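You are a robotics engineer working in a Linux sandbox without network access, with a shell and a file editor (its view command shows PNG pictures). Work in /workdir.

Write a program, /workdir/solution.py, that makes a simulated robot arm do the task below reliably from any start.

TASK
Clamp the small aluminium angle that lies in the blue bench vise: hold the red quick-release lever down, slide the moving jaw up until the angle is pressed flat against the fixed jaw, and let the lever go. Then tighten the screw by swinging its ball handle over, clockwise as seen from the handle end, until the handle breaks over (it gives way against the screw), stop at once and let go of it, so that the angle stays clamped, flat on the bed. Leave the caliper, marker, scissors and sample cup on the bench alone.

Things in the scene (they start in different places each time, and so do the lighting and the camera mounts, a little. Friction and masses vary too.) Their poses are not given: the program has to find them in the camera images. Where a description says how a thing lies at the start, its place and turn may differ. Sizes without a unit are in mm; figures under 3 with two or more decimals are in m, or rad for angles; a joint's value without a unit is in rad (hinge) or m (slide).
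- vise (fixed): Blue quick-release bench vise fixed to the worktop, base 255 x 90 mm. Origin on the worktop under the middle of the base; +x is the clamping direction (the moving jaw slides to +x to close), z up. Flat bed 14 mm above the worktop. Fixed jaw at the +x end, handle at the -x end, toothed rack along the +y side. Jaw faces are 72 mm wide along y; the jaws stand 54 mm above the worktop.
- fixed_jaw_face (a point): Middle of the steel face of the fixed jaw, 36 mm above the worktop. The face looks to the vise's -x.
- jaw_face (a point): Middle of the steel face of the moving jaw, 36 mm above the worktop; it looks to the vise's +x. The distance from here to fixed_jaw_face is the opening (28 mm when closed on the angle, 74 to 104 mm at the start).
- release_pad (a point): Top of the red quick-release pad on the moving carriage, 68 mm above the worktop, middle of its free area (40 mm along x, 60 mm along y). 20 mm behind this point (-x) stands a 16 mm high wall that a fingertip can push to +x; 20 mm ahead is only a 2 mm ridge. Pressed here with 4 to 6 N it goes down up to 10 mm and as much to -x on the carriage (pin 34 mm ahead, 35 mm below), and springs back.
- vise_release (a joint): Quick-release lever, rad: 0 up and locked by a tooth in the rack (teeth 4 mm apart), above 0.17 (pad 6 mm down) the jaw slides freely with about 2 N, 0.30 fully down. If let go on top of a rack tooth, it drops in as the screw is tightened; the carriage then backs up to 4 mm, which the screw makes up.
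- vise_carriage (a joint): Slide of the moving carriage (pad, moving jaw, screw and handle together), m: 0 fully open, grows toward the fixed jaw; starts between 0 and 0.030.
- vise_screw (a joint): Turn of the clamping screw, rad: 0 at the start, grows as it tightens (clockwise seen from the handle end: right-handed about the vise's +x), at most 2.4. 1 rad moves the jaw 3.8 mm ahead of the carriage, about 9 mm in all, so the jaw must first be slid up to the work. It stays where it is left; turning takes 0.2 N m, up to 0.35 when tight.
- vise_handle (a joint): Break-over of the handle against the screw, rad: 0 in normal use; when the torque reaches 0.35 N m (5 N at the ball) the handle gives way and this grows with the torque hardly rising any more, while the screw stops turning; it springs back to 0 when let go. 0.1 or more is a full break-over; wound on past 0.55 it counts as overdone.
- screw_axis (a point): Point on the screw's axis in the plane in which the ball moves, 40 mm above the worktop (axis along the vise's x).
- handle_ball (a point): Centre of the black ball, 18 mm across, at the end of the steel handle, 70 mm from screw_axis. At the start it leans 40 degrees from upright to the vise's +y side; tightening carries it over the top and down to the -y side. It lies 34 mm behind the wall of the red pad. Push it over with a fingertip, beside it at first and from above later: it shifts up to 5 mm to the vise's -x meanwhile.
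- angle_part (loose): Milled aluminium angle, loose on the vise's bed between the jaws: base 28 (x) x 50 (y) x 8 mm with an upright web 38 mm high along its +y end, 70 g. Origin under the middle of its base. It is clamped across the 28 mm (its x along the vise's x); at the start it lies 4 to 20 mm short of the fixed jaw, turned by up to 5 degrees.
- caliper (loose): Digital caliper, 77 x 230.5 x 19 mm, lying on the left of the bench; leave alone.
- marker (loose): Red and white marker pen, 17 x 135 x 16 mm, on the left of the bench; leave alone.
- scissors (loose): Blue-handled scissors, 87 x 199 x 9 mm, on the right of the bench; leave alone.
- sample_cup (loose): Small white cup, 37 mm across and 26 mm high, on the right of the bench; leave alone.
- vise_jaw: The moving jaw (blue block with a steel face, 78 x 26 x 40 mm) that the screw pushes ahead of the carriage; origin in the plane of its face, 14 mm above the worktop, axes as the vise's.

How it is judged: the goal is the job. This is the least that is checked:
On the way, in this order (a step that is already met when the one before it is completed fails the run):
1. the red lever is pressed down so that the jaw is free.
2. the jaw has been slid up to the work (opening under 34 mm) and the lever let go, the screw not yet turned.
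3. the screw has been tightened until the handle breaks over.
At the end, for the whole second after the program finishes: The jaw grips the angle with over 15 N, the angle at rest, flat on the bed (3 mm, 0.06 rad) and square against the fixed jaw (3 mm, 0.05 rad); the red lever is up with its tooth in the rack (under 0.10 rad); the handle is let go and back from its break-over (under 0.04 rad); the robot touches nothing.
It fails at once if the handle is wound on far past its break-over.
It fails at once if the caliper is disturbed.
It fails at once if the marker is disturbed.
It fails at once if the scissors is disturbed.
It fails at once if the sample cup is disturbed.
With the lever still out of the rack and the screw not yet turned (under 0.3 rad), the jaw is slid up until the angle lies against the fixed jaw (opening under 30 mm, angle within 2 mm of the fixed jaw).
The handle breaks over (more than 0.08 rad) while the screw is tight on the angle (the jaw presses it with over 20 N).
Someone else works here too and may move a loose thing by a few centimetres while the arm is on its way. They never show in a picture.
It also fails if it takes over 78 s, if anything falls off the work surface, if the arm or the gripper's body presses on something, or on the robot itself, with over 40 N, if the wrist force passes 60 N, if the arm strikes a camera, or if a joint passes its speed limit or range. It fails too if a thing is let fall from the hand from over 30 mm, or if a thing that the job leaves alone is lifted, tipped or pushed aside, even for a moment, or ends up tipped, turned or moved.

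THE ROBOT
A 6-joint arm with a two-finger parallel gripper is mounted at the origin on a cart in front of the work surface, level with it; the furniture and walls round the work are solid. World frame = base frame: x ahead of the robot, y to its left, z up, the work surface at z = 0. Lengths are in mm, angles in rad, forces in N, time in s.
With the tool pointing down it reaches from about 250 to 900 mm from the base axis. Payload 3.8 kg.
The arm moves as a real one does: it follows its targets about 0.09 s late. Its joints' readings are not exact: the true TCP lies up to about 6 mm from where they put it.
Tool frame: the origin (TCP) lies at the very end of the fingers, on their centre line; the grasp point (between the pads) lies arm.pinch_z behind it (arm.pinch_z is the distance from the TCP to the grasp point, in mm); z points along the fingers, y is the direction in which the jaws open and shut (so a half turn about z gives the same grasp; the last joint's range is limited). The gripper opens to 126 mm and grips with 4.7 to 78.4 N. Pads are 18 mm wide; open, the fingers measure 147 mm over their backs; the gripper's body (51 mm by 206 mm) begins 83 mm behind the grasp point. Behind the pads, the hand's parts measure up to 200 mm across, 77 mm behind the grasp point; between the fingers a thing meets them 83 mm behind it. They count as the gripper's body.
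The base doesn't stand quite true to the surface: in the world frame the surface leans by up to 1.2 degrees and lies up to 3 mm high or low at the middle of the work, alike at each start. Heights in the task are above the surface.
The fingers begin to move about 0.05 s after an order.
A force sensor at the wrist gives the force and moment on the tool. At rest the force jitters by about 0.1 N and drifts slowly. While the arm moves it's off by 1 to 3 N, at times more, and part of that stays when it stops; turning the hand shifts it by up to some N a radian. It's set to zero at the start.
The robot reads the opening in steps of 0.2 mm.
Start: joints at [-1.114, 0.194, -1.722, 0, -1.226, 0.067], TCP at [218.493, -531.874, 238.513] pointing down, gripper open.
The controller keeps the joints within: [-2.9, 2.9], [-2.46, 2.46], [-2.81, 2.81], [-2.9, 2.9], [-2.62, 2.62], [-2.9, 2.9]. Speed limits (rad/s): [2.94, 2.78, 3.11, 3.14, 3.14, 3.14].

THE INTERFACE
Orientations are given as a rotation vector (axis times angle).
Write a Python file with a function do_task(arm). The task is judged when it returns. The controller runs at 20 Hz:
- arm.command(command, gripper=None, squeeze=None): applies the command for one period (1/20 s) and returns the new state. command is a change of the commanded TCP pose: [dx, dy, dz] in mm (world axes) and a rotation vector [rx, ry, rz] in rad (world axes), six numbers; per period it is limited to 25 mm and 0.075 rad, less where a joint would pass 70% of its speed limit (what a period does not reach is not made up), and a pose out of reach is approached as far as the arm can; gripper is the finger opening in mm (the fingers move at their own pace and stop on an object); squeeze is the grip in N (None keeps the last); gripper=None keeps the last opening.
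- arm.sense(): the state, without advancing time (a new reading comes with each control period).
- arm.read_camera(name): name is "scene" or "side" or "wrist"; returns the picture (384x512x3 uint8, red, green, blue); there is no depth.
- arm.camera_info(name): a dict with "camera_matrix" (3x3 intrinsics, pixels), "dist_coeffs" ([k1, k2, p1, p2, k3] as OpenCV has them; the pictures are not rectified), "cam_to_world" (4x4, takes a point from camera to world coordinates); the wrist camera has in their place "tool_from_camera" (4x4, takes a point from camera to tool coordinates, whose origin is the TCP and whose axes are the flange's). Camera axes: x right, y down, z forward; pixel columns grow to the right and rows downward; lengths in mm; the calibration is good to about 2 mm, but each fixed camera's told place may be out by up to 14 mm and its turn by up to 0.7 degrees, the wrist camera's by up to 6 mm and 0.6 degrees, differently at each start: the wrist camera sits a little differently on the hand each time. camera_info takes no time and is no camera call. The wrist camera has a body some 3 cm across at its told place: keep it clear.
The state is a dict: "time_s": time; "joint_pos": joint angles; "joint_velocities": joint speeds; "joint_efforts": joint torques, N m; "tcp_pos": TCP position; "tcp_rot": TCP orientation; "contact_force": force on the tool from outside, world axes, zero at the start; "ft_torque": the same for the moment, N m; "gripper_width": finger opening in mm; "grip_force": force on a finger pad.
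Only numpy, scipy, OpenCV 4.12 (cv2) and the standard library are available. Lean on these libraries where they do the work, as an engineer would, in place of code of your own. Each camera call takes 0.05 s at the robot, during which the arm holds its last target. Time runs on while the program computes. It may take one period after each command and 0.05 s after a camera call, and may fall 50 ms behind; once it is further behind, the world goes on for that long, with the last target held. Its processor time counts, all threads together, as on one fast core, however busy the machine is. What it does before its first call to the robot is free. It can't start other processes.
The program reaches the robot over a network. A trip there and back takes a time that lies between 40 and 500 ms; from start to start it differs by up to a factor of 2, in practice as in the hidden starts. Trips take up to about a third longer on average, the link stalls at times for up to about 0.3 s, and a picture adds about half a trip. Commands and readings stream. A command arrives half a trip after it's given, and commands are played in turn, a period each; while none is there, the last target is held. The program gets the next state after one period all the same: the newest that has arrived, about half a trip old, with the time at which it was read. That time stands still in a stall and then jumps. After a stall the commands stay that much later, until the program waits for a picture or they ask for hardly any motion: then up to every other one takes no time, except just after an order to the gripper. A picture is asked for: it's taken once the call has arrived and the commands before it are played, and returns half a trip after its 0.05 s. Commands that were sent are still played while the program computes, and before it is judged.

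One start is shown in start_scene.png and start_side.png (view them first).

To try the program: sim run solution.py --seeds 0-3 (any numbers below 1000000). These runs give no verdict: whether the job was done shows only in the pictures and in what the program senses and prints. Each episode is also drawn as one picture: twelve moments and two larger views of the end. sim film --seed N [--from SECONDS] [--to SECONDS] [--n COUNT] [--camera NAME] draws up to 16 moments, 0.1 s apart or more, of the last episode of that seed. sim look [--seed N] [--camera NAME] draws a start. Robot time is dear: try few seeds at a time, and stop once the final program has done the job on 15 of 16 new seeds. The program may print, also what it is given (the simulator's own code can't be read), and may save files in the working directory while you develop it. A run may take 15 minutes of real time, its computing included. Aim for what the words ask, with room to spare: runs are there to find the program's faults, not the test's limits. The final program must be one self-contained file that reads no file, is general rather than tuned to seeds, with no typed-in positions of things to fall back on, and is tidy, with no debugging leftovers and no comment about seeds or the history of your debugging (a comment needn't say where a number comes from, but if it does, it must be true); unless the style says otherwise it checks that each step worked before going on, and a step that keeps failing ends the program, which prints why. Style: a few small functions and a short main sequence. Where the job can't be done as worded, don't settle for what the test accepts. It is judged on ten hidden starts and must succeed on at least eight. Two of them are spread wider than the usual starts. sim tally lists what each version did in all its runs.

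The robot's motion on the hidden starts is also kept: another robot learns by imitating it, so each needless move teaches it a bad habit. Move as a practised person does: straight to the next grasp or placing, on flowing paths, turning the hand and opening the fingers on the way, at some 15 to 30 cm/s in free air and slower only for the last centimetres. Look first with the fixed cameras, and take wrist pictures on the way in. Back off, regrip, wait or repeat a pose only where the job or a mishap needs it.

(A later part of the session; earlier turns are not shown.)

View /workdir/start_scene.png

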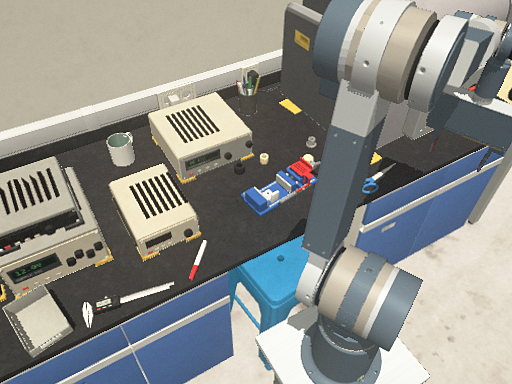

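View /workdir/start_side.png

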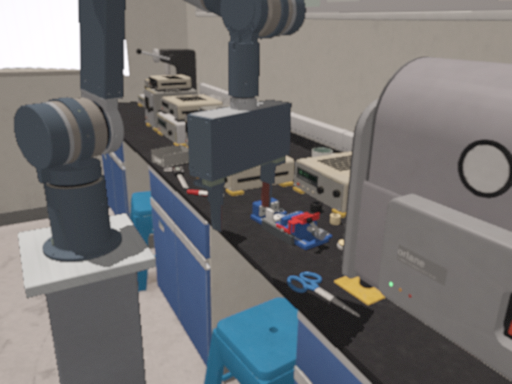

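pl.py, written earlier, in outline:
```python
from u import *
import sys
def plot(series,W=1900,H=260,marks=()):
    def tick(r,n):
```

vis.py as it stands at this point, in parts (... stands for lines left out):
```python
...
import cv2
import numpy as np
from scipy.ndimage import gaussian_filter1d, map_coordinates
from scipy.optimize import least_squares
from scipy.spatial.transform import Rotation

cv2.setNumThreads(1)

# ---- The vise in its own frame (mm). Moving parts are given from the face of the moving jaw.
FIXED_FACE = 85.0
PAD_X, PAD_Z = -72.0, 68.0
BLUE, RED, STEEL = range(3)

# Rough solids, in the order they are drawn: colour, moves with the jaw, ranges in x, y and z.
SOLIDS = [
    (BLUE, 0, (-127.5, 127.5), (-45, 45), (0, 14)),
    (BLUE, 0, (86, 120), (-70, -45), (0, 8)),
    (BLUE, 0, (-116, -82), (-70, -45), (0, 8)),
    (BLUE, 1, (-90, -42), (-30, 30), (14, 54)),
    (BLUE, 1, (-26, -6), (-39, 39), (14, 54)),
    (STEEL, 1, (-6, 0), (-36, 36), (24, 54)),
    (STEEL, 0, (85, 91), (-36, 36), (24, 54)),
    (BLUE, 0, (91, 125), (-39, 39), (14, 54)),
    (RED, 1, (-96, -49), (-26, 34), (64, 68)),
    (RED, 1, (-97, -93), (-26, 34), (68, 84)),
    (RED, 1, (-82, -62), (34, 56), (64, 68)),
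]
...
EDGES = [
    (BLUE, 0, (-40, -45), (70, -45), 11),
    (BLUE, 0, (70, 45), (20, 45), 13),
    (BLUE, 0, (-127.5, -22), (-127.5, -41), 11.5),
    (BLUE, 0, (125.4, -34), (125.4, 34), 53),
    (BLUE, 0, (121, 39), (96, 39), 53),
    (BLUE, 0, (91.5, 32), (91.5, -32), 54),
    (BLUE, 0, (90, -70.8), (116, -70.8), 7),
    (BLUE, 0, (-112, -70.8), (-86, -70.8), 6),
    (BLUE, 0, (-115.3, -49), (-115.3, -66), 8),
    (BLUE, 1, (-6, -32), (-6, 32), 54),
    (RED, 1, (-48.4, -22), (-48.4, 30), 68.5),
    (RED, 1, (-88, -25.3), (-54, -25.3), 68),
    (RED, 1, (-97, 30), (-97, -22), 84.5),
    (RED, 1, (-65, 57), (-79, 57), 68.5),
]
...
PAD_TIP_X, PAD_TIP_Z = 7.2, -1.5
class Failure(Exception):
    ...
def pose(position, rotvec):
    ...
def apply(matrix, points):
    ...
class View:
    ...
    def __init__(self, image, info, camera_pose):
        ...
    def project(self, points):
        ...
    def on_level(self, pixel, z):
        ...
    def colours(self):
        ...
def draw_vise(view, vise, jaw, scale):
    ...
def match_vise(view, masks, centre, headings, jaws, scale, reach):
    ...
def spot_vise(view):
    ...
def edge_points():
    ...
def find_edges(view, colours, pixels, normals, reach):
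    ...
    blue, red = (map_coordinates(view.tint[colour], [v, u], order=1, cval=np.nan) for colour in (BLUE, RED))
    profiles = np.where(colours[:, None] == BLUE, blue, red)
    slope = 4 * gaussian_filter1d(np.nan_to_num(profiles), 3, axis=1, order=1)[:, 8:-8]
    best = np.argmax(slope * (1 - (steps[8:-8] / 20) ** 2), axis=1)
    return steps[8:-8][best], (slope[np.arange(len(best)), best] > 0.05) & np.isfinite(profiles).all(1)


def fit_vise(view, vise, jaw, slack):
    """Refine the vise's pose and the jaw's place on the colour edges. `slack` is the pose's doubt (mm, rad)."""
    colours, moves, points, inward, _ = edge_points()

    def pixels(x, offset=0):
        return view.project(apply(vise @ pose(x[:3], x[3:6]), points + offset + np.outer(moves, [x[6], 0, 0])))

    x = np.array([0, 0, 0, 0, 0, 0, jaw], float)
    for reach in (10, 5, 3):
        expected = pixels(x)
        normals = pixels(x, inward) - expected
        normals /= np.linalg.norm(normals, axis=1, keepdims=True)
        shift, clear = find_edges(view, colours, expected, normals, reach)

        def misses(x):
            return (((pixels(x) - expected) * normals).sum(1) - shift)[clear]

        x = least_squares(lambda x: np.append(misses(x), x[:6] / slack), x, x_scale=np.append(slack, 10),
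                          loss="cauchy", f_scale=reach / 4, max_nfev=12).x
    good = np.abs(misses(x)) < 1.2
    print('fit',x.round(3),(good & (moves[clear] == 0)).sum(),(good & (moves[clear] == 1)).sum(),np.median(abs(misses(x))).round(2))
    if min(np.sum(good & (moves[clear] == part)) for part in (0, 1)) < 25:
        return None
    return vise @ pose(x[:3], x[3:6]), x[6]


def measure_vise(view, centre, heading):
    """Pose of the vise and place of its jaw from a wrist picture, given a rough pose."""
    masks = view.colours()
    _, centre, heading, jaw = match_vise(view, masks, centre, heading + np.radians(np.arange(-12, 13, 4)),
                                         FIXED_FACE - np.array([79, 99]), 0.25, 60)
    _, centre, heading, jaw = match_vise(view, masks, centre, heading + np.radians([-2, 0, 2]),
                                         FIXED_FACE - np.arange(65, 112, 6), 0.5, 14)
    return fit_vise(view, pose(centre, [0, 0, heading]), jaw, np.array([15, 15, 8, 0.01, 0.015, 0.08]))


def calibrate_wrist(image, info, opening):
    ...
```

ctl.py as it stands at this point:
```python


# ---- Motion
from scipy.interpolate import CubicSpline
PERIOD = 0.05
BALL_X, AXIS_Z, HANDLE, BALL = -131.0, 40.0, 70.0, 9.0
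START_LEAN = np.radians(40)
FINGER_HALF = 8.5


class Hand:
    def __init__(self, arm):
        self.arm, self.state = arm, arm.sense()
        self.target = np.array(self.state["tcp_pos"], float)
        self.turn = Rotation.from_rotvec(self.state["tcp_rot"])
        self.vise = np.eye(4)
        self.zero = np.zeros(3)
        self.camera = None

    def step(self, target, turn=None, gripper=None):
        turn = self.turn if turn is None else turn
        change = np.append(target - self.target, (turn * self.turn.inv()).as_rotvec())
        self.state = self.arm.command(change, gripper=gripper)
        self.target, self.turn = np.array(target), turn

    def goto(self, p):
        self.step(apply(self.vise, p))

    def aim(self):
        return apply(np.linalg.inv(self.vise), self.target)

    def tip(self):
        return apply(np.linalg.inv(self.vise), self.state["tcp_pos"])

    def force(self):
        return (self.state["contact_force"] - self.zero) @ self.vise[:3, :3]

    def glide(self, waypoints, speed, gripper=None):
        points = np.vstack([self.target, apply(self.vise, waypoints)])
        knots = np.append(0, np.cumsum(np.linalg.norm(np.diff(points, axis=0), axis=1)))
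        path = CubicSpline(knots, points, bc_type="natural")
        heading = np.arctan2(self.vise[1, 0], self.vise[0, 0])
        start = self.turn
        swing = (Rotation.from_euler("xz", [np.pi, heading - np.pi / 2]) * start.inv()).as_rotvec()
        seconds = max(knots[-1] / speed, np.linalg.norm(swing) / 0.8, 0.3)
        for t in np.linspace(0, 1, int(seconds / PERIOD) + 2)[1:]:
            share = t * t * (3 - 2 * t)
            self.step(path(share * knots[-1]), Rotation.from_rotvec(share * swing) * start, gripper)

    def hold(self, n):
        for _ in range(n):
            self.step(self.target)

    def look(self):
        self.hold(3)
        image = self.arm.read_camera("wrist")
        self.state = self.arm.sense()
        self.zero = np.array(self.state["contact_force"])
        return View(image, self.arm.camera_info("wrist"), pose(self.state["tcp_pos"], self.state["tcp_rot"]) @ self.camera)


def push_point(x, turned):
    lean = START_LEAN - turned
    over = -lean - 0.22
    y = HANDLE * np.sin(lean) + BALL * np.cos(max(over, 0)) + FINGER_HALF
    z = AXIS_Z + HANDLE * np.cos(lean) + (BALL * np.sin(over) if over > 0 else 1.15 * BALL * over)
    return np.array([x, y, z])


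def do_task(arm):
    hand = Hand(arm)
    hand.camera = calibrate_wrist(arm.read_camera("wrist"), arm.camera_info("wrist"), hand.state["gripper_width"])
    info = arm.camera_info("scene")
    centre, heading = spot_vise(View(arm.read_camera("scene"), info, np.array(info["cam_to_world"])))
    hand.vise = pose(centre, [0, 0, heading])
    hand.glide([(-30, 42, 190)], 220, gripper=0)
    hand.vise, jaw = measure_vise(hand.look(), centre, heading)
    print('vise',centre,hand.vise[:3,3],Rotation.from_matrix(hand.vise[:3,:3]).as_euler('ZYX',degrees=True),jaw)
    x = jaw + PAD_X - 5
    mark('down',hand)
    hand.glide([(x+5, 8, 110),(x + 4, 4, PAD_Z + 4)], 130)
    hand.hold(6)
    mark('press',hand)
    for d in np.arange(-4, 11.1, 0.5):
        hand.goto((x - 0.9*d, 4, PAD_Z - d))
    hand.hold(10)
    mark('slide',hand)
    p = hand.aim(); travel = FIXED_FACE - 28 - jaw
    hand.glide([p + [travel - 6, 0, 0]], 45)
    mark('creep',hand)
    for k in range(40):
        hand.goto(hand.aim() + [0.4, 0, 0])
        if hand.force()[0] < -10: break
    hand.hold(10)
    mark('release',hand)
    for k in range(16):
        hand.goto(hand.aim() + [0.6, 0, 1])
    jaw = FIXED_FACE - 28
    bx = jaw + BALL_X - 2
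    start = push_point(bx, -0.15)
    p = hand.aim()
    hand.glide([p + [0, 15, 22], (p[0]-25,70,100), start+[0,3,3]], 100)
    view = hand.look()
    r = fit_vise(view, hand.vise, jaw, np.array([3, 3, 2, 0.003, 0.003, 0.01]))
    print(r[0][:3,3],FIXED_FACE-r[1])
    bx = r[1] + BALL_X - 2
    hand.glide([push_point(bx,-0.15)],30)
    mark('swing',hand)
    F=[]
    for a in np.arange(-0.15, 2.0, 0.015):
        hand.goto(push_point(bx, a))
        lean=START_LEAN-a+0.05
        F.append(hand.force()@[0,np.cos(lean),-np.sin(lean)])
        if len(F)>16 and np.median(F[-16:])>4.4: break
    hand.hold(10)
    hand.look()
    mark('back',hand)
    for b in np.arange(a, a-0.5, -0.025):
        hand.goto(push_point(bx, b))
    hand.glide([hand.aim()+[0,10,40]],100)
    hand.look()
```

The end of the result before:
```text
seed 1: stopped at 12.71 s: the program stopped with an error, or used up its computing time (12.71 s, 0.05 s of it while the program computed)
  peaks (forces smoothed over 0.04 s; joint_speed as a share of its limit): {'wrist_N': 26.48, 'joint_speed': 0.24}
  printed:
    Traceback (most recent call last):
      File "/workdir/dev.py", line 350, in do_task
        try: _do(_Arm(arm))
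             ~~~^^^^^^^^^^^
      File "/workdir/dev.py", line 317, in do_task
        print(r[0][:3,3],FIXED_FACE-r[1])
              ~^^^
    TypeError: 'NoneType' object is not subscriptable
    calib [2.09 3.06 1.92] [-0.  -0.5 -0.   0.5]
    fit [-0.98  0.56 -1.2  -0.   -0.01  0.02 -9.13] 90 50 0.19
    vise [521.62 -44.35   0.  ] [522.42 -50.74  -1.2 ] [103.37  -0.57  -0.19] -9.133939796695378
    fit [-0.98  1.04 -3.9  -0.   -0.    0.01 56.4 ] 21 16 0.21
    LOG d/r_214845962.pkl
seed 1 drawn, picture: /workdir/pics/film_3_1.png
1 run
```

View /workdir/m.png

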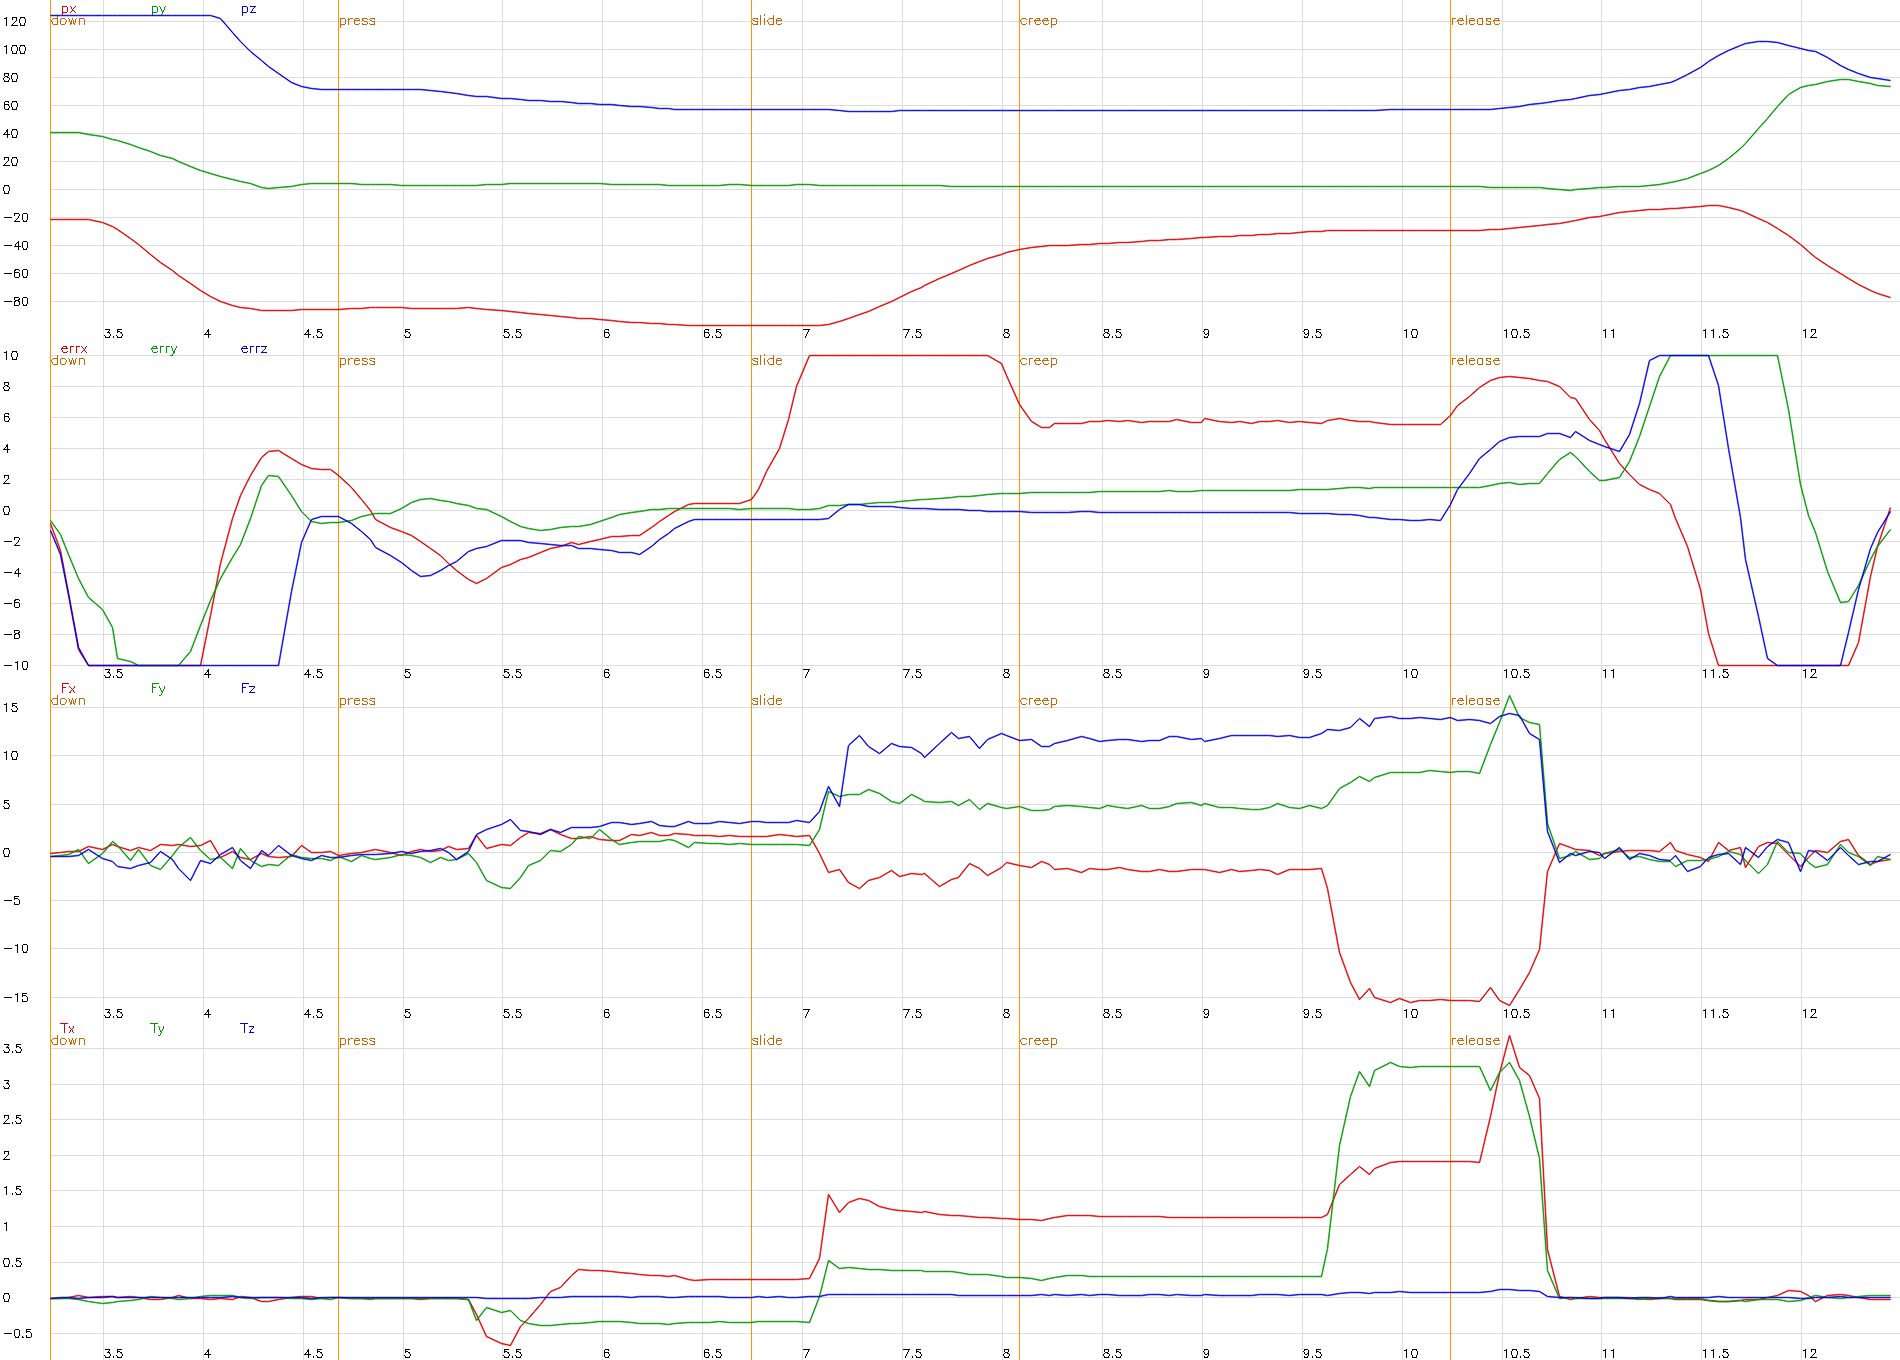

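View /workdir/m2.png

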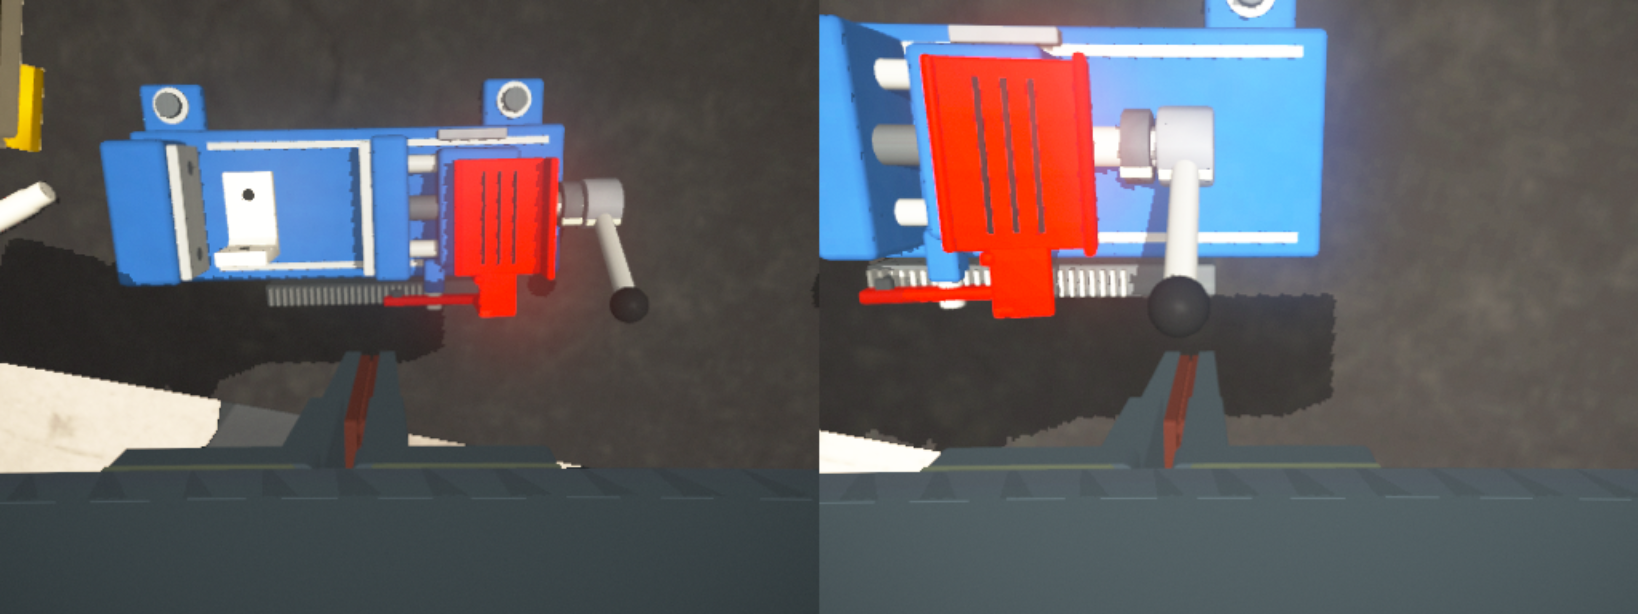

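```bash
cd /workdir; python3 -c "
from pl import *
L,d=load('d/r_214845962.pkl')
np.set_printoptions(precision=2)
for k in list(range(L['M'][1][1]+6,L['M'][2][1]+16))+list(range(L['M'][4][1]-20,L['M'][4][1]+16)): print('%.2f'%d['t'][k],d['c'][k],d['p'][k],d['F'][k],d['T'][k])
for I in L['I'][:2]: print(I[2])
print([(I[5],I[3]['time_s']) for I in L['I']])
"
```

View /workdir/pics/film_3_1.png

```text
4.99 [-85.23   4.    69.  ] [-83.89   3.84  72.38] [-0.31 -0.19  0.18] [-0.   -0.    0.01]
5.04 [-85.68   4.    68.5 ] [-84.05   3.46  72.36] [ 0.15 -0.27 -0.04] [-0.   -0.    0.01]
5.08 [-86.13   4.    68.  ] [-84.13   3.28  72.26] [ 0.36 -0.44  0.15] [-0.02  0.    0.01]
5.13 [-86.58   4.    67.5 ] [-84.14   3.26  71.7 ] [ 0.1  -0.95  0.24] [-0.01 -0.    0.01]
5.18 [-87.03   4.    67.  ] [-84.11   3.34  70.85] [ 0.23 -0.52  0.46] [-0.   -0.01  0.01]
5.22 [-87.48   4.    66.5 ] [-84.1    3.43  70.08] [ 0.65 -0.77 -0.  ] [-0.01  0.    0.02]
5.27 [-87.93   4.    66.  ] [-84.04   3.55  69.27] [ 0.37 -0.71 -0.66] [-0.   -0.01  0.01]
5.33 [-88.38   4.    65.5 ] [-83.95   3.69  68.17] [ 0.4  -0.08  0.16] [-0.01 -0.02  0.01]
5.37 [-88.83   4.    65.  ] [-84.15   3.89  67.46] [ 1.79 -0.97  1.95] [-0.23 -0.31  0.  ]
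5.42 [-89.28   4.    64.5 ] [-84.9    3.96  66.82] [ 0.47 -2.82  2.44] [-0.53 -0.14 -0.01]
5.49 [-89.73   4.    64.  ] [-86.09   4.38  65.9 ] [ 0.83 -3.54  2.89] [-0.64 -0.2  -0.01]
5.53 [-90.18   4.    63.5 ] [-86.72   4.7   65.41] [ 0.78 -3.72  3.4 ] [-0.67 -0.17 -0.01]
5.58 [-90.63   4.    63.  ] [-87.45   5.01  64.93] [ 1.63 -2.5   2.34] [-0.4  -0.31  0.  ]
5.62 [-91.08   4.    62.5 ] [-88.02   5.19  64.59] [ 2.06 -1.33  2.23] [-0.28 -0.36 -0.  ]
5.68 [-91.53   4.    62.  ] [-88.83   5.28  64.13] [ 1.97 -0.84  1.88] [-0.09 -0.38  0.01]
5.73 [-91.98   4.    61.5 ] [-89.51   5.21  63.71] [2.38 0.21 2.4 ] [ 0.09 -0.39  0.01]
5.78 [-92.43   4.    61.  ] [-90.14   5.12  63.24] [1.85 0.12 2.07] [ 0.15 -0.37  0.01]
5.84 [-92.88   4.    60.5 ] [-90.82   5.06  62.73] [1.48 0.85 2.6 ] [ 0.32 -0.35  0.02]
5.88 [-93.33   4.    60.  ] [-91.17   5.04  62.44] [1.5  1.64 2.63] [ 0.4  -0.36  0.02]
5.93 [-93.78   4.    59.5 ] [-91.8    4.93  61.94] [1.67 1.53 2.59] [ 0.39 -0.34  0.02]
5.98 [-94.23   4.    59.  ] [-92.38   4.69  61.52] [1.39 2.37 2.7 ] [ 0.38 -0.33  0.02]
6.04 [-94.68   4.    58.5 ] [-93.     4.44  61.07] [1.26 1.42 3.11] [ 0.37 -0.33  0.02]
6.08 [-95.13   4.    58.  ] [-93.43   4.27  60.73] [1.23 0.87 3.15] [ 0.36 -0.33  0.02]
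6.14 [-95.58   4.    57.5 ] [-93.99   4.12  60.23] [1.93 1.1  2.91] [ 0.35 -0.34  0.01]
6.18 [-96.03   4.    57.  ] [-94.4    4.04  59.85] [1.75 1.2  3.02] [ 0.33 -0.35  0.02]
6.24 [-96.03   4.    57.  ] [-94.94   3.94  59.3 ] [2.12 1.2  3.25] [ 0.31 -0.35  0.02]
6.28 [-96.03   4.    57.  ] [-95.31   3.91  58.89] [1.79 1.16 2.82] [ 0.31 -0.36  0.02]
6.33 [-96.03   4.    57.  ] [-95.7    3.87  58.5 ] [1.84 1.42 2.69] [ 0.3  -0.36  0.02]
6.36 [-96.03   4.    57.  ] [-95.99   3.88  58.15] [2.04 1.27 2.77] [ 0.32 -0.36  0.02]
6.42 [-96.03   4.    57.  ] [-96.4    3.89  57.68] [1.86 0.55 3.21] [ 0.26 -0.34  0.02]
6.46 [-96.03   4.    57.  ] [-96.45   3.88  57.59] [1.81 1.07 3.06] [ 0.24 -0.34  0.02]
6.53 [-96.03   4.    57.  ] [-96.47   3.89  57.58] [1.77 0.99 3.05] [ 0.26 -0.34  0.02]
6.58 [-96.03   4.    57.  ] [-96.47   3.9   57.59] [1.66 0.99 3.2 ] [ 0.26 -0.33  0.02]
6.63 [-96.03   4.    57.  ] [-96.47   3.9   57.59] [1.79 0.88 3.11] [ 0.27 -0.34  0.01]
6.68 [-96.03   4.    57.  ] [-96.48   3.91  57.59] [1.7  0.97 3.03] [ 0.26 -0.34  0.01]
6.74 [-95.79   4.    57.  ] [-96.47   3.9   57.6 ] [1.72 0.92 3.22] [ 0.26 -0.35  0.01]
6.78 [-95.09   4.    57.  ] [-96.46   3.9   57.59] [1.72 0.85 3.25] [ 0.26 -0.33  0.02]
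6.82 [-93.97   4.    57.  ] [-96.47   3.9   57.58] [1.73 0.9  3.12] [ 0.26 -0.33  0.01]
6.88 [-92.47   4.    57.  ] [-96.47   3.89  57.58] [1.9  0.89 3.19] [ 0.26 -0.34  0.02]
6.92 [-90.61   4.    57.  ] [-96.47   3.9   57.58] [1.79 0.86 3.18] [ 0.27 -0.33  0.01]
6.97 [-88.45   4.    57.  ] [-96.48   3.9   57.59] [1.67 0.83 3.33] [ 0.26 -0.34  0.02]
7.03 [-86.   4.  57.] [-96.48   3.91  57.59] [1.75 0.78 3.11] [ 0.27 -0.34  0.02]
7.08 [-83.32   4.    57.  ] [-96.36   3.85  57.58] [-0.11  2.42  4.33] [0.56 0.02 0.03]
7.12 [-80.44   4.    57.  ] [-95.72   3.65  57.55] [-1.98  6.34  6.85] [1.46 0.52 0.05]
7.18 [-77.4   4.   57. ] [-93.68   3.67  56.9 ] [-1.75  5.78  4.79] [1.21 0.41 0.05]
7.22 [-74.22   4.    57.  ] [-91.8    3.64  56.62] [-3.1   6.05 11.1 ] [1.35 0.43 0.05]
7.28 [-70.96   4.    57.  ] [-88.78   3.6   56.62] [-3.64  6.02 12.16] [1.4  0.42 0.06]
7.33 [-67.64   4.    57.  ] [-86.41   3.55  56.72] [-2.91  6.51 10.96] [1.37 0.4  0.05]
7.38 [-64.3   4.   57. ] [-82.87   3.52  56.77] [-2.57  6.18 10.33] [1.29 0.41 0.05]
7.44 [-60.98   4.    57.  ] [-79.16   3.47  56.77] [-1.78  5.3  11.32] [1.25 0.39 0.05]
7.48 [-57.71   4.    57.  ] [-76.43   3.44  56.8 ] [-2.43  5.11 10.97] [1.24 0.39 0.05]
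9.24 [-26.3   4.   57. ] [-31.94   2.73  57.14] [-1.79  4.53 12.19] [1.13 0.31 0.04]
9.28 [-25.9   4.   57. ] [-31.61   2.69  57.15] [-1.71  4.46 12.1 ] [1.13 0.3  0.05]
9.33 [-25.5   4.   57. ] [-31.21   2.7   57.14] [-1.79  4.73 12.18] [1.13 0.31 0.05]
9.38 [-25.1   4.   57. ] [-30.88   2.69  57.16] [-2.2   5.08 12.09] [1.13 0.31 0.05]
9.43 [-24.7   4.   57. ] [-30.39   2.69  57.14] [-1.69  4.64 12.16] [1.13 0.31 0.04]
9.48 [-24.3   4.   57. ] [-30.01   2.66  57.17] [-1.68  4.64 11.96] [1.13 0.3  0.05]
9.53 [-23.9   4.   57. ] [-29.61   2.66  57.18] [-1.75  4.88 11.97] [1.13 0.31 0.05]
9.59 [-23.5   4.   57. ] [-29.14   2.65  57.17] [-1.63  4.63 12.36] [1.13 0.31 0.05]
9.62 [-23.1   4.   57. ] [-28.9    2.65  57.18] [-3.7   4.93 12.72] [1.17 0.7  0.04]
9.68 [-22.7   4.   57. ] [-28.66   2.57  57.24] [-10.28   6.63  12.67] [1.6  2.14 0.07]
9.74 [-22.7   4.   57. ] [-28.53   2.55  57.28] [-13.4    7.28  13.02] [1.74 2.83 0.07]
9.78 [-22.7   4.   57. ] [-28.43   2.54  57.34] [-15.14   7.86  13.86] [1.85 3.19 0.08]
9.83 [-22.7   4.   57. ] [-28.43   2.55  57.42] [-14.04   7.41  13.1 ] [1.73 2.97 0.07]
9.86 [-22.7   4.   57. ] [-28.37   2.53  57.47] [-15.02   7.83  13.86] [1.82 3.2  0.08]
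9.94 [-22.7   4.   57. ] [-28.27   2.53  57.59] [-15.45   8.36  14.09] [1.9  3.31 0.09]
9.98 [-22.7   4.   57. ] [-28.27   2.52  57.61] [-15.12   8.33  13.93] [1.92 3.26 0.09]
10.04 [-22.7   4.   57. ] [-28.26   2.52  57.62] [-15.47   8.34  13.92] [1.92 3.25 0.08]
10.08 [-22.7   4.   57. ] [-28.26   2.51  57.62] [-15.33   8.31  14.02] [1.92 3.25 0.08]
10.13 [-22.7   4.   57. ] [-28.25   2.52  57.61] [-15.24   8.55  13.92] [1.92 3.26 0.08]
10.19 [-22.7   4.   57. ] [-28.27   2.51  57.63] [-15.16   8.37  13.81] [1.92 3.25 0.09]
10.24 [-22.1   4.   58. ] [-28.26   2.54  57.6 ] [-15.25   8.36  14.  ] [1.92 3.25 0.08]
10.28 [-21.5   4.   59. ] [-28.26   2.51  57.62] [-15.26   8.41  13.71] [1.92 3.25 0.08]
10.33 [-20.9   4.   60. ] [-28.26   2.52  57.61] [-15.24   8.4   13.78] [1.92 3.26 0.08]
10.38 [-20.3   4.   61. ] [-28.26   2.52  57.62] [-15.34   8.24  13.72] [1.91 3.25 0.08]
10.44 [-19.7   4.   62. ] [-28.06   2.37  58.04] [-13.93  11.24  13.43] [2.56 2.92 0.1 ]
10.48 [-19.1   4.   63. ] [-27.69   2.28  58.54] [-15.24  13.45  14.12] [3.16 3.18 0.12]
10.53 [-18.5   4.   64. ] [-27.14   2.21  59.28] [-15.8   16.29  14.42] [3.69 3.32 0.13]
10.58 [-17.9   4.   65. ] [-26.5   2.3  60.2] [-14.13  13.96  14.19] [3.24 3.07 0.1 ]
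10.63 [-17.3   4.   66. ] [-25.82   2.28  61.23] [-12.34  13.5   12.33] [3.14 2.56 0.11]
10.68 [-16.7   4.   67. ] [-25.07   2.23  62.24] [-10.    13.32  11.75] [2.8  1.96 0.09]
10.72 [-16.1   4.   68. ] [-24.45   1.62  63.03] [-1.93  3.02  2.22] [0.68 0.39 0.02]
10.78 [-15.5   4.   69. ] [-23.47   0.69  64.06] [ 0.96 -0.6  -1.  ] [ 0.02 -0.01  0.  ]
10.84 [-14.9   4.   70. ] [-22.22   0.25  65.31] [ 0.6  -0.29 -0.03] [-0.01  0.    0.01]
10.87 [-14.3   4.   71. ] [-21.52   0.51  65.93] [ 0.33  0.17 -0.22] [-0.01 -0.    0.01]
10.93 [-13.7   4.   72. ] [-19.59   1.46  67.5 ] [ 0.2  -0.72  0.09] [ 0.02 -0.01  0.  ]
10.98 [-13.1   4.   73. ] [-18.25   2.08  68.73] [-0.24 -0.56  0.  ] [ 0.01 -0.01  0.  ]
{'camera_matrix': array([[364.41,   0.  , 255.91],
       [  0.  , 364.41, 183.76],
       [  0.  ,   0.  ,   1.  ]]), 'dist_coeffs': array([0.04, 0.  , 0.  , 0.  , 0.  ]), 'tool_from_camera': array([[   0.  ,   -0.98,   -0.22,   65.05],
       [   1.  ,    0.  ,    0.  ,    9.21],
       [   0.  ,   -0.22,    0.98, -179.6 ],
       [   0.  ,    0.  ,    0.  ,    1.  ]])}
{'camera_matrix': array([[434.44,   0.  , 256.73],
       [  0.  , 434.44, 194.84],
       [  0.  ,   0.  ,   1.  ]]), 'dist_coeffs': array([0.03, 0.  , 0.  , 0.  , 0.  ]), 'cam_to_world': array([[  -0.51,   -0.63,    0.58, -230.8 ],
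       [  -0.86,    0.39,   -0.32,  405.29],
       [  -0.02,   -0.67,   -0.75, 1074.65],
       [   0.  ,    0.  ,    0.  ,    1.  ]])}
[(0.0, 0.15), (0.15, 0.35), (2.9, 3.1333), (12.4417, 12.6583)]
```

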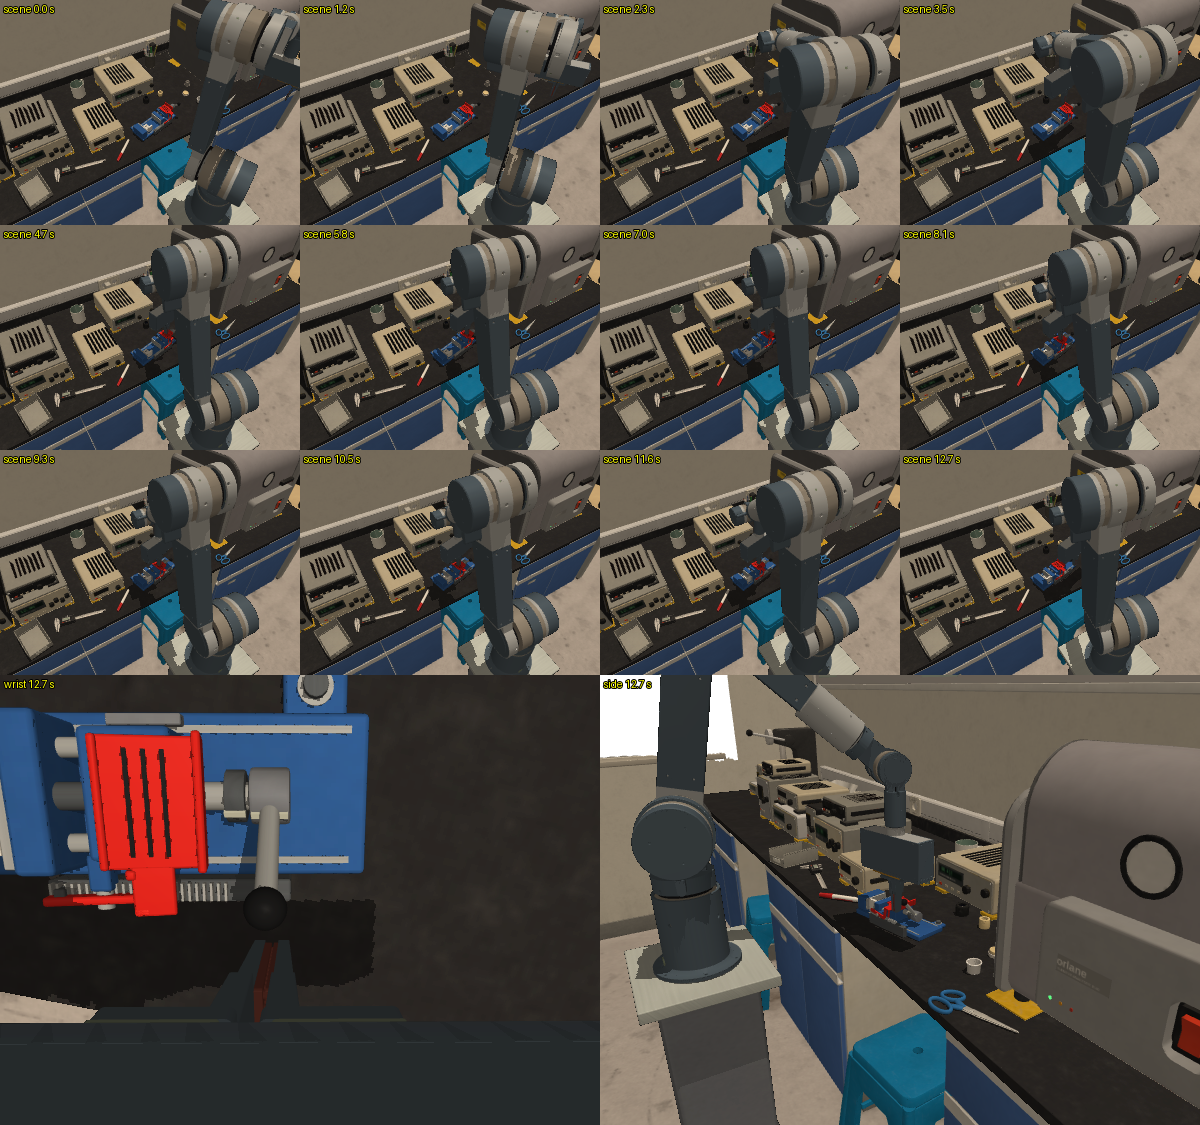

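```bash
cd /workdir; python3 - <<'E'
s=open('vis.py').read()
a=s.index('def fit_vise'); b=s.index('def measure_vise')
s=s[:a]+'''def fit_vise(view, vise, jaw, lever, slack):
    """Refine the vise's pose, the jaw's place and the lever's angle on the colour edges.

    `slack` is the doubt about the pose (mm, rad) and the lever. Returns the share of edge points that fit, and the three.
    """
    colours, moves, points, inward, _ = edge_points()

    def pixels(x, offset=0):
        model = points + offset
        model[colours == RED] = apply(pose(PIN, [0, -lever - x[6], 0]), model[colours == RED] - PIN)
        return view.project(apply(vise @ pose(x[:3], x[3:6]), model + np.outer(moves, [jaw + x[7], 0, 0])))

    x = np.zeros(8)
    for reach in (10, 5, 3):
        expected = pixels(x)
        normals = pixels(x, inward) - expected
        normals /= np.linalg.norm(normals, axis=1, keepdims=True)
        shift, clear = find_edges(view, colours, expected, normals, reach)

        def misses(x):
            return (((pixels(x) - expected) * normals).sum(1) - shift)[clear]

        x = least_squares(lambda x: np.append(misses(x), x[:7] / slack), x, x_scale=np.append(slack, 10),
                          loss="cauchy", f_scale=reach / 4, max_nfev=12).x
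    good = np.abs(misses(x)) < 1.2
    print('fit',x.round(3),(good & (moves[clear] == 0)).sum(),(good & (moves[clear] == 1)).sum(),np.median(abs(misses(x))).round(2))
    share = min(np.sum(good & (moves[clear] == part)) / np.sum(moves == part) for part in (0, 1))
    return share, vise @ pose(x[:3], x[3:6]), jaw + x[7], lever + x[6]


'''+s[b:]
s=s.replace("jaw, np.array([15, 15, 8, 0.01, 0.015, 0.08]))","jaw, 0, np.array([15, 15, 8, 0.01, 0.015, 0.08, 0.002]))")
s=s.replace("BLUE, RED, STEEL","PIN = np.array([PAD_X + 34, 0, PAD_Z - 35])\nBLUE, RED, STEEL")
open('vis.py','w').write(s)
s=open('ctl.py').read()
s=s.replace("hand.vise, jaw = measure_vise","_, hand.vise, jaw, _ = measure_vise")
s=s.replace("np.arange(-4, 11.1, 0.5)","np.arange(-4, 9.6, 0.5)").replace("if hand.force()[0] < -10","if hand.force()[0] < -5")
s=s.replace("[0.6, 0, 1]","[0.7*(k>2), 0, 1]")
a=s.index("    hand.glide([p + [0, 15, 22]"); b=s.index("    mark('swing'")
s=s[:a]+'''    hand.glide([p + [0, 15, 25], (-15,66,120)], 120)
    view = hand.look()
    r = max((fit_vise(view, hand.vise, jaw, l, np.array([3, 3, 2, 0.003, 0.003, 0.01, 0.2])) for l in (0,0.14)),key=lambda r:r[0])
    print(r[0],r[1][:3,3],FIXED_FACE-r[2],r[3])
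    bx = r[2] + BALL_X - 2
    q=push_point(bx,-0.15)
    hand.glide([q+[12,6,12],q],90)
'''+s[b:]
open('ctl.py','w').write(s)
E
cat vis.py ctl.py log.py > dev.py; sim run dev.py --seeds 2 | tee out.txt; python3 pl.py $(grep LOG out.txt | awk '{print $2}')
```

View /workdir/m.png

View /workdir/m2.png

```text
seed 2: ran (20.65 s, 0.17 s of it while the program computed)
  peaks (forces smoothed over 0.04 s; joint_speed as a share of its limit): {'wrist_N': 18.26, 'joint_speed': 0.23}
  printed:
    calib [ 3.82 -2.1   0.  ] [ 0.   0.4  0.  -0.4]
    fit [-2.89 -0.55 -1.34  0.   -0.01  0.01  0.    3.53] 90 50 0.04
    vise [577.63 -63.43   0.  ] [592.59 -90.28  -1.34] [78.39 -0.35  0.09] -0.4743402297725088
    fit [ 0.15  0.45 -0.43 -0.   -0.    0.    0.15  0.46] 85 50 0.03
    fit [ 0.14  0.44 -0.41 -0.   -0.    0.    0.01  0.46] 85 50 0.05
    0.9444444444444444 [592.18 -90.04  -1.77] 27.544661439862388 0.15486196255558835
    LOG d/r_214961908.pkl
seed 2 drawn, picture: /workdir/pics/film_4_2.png
1 run
```

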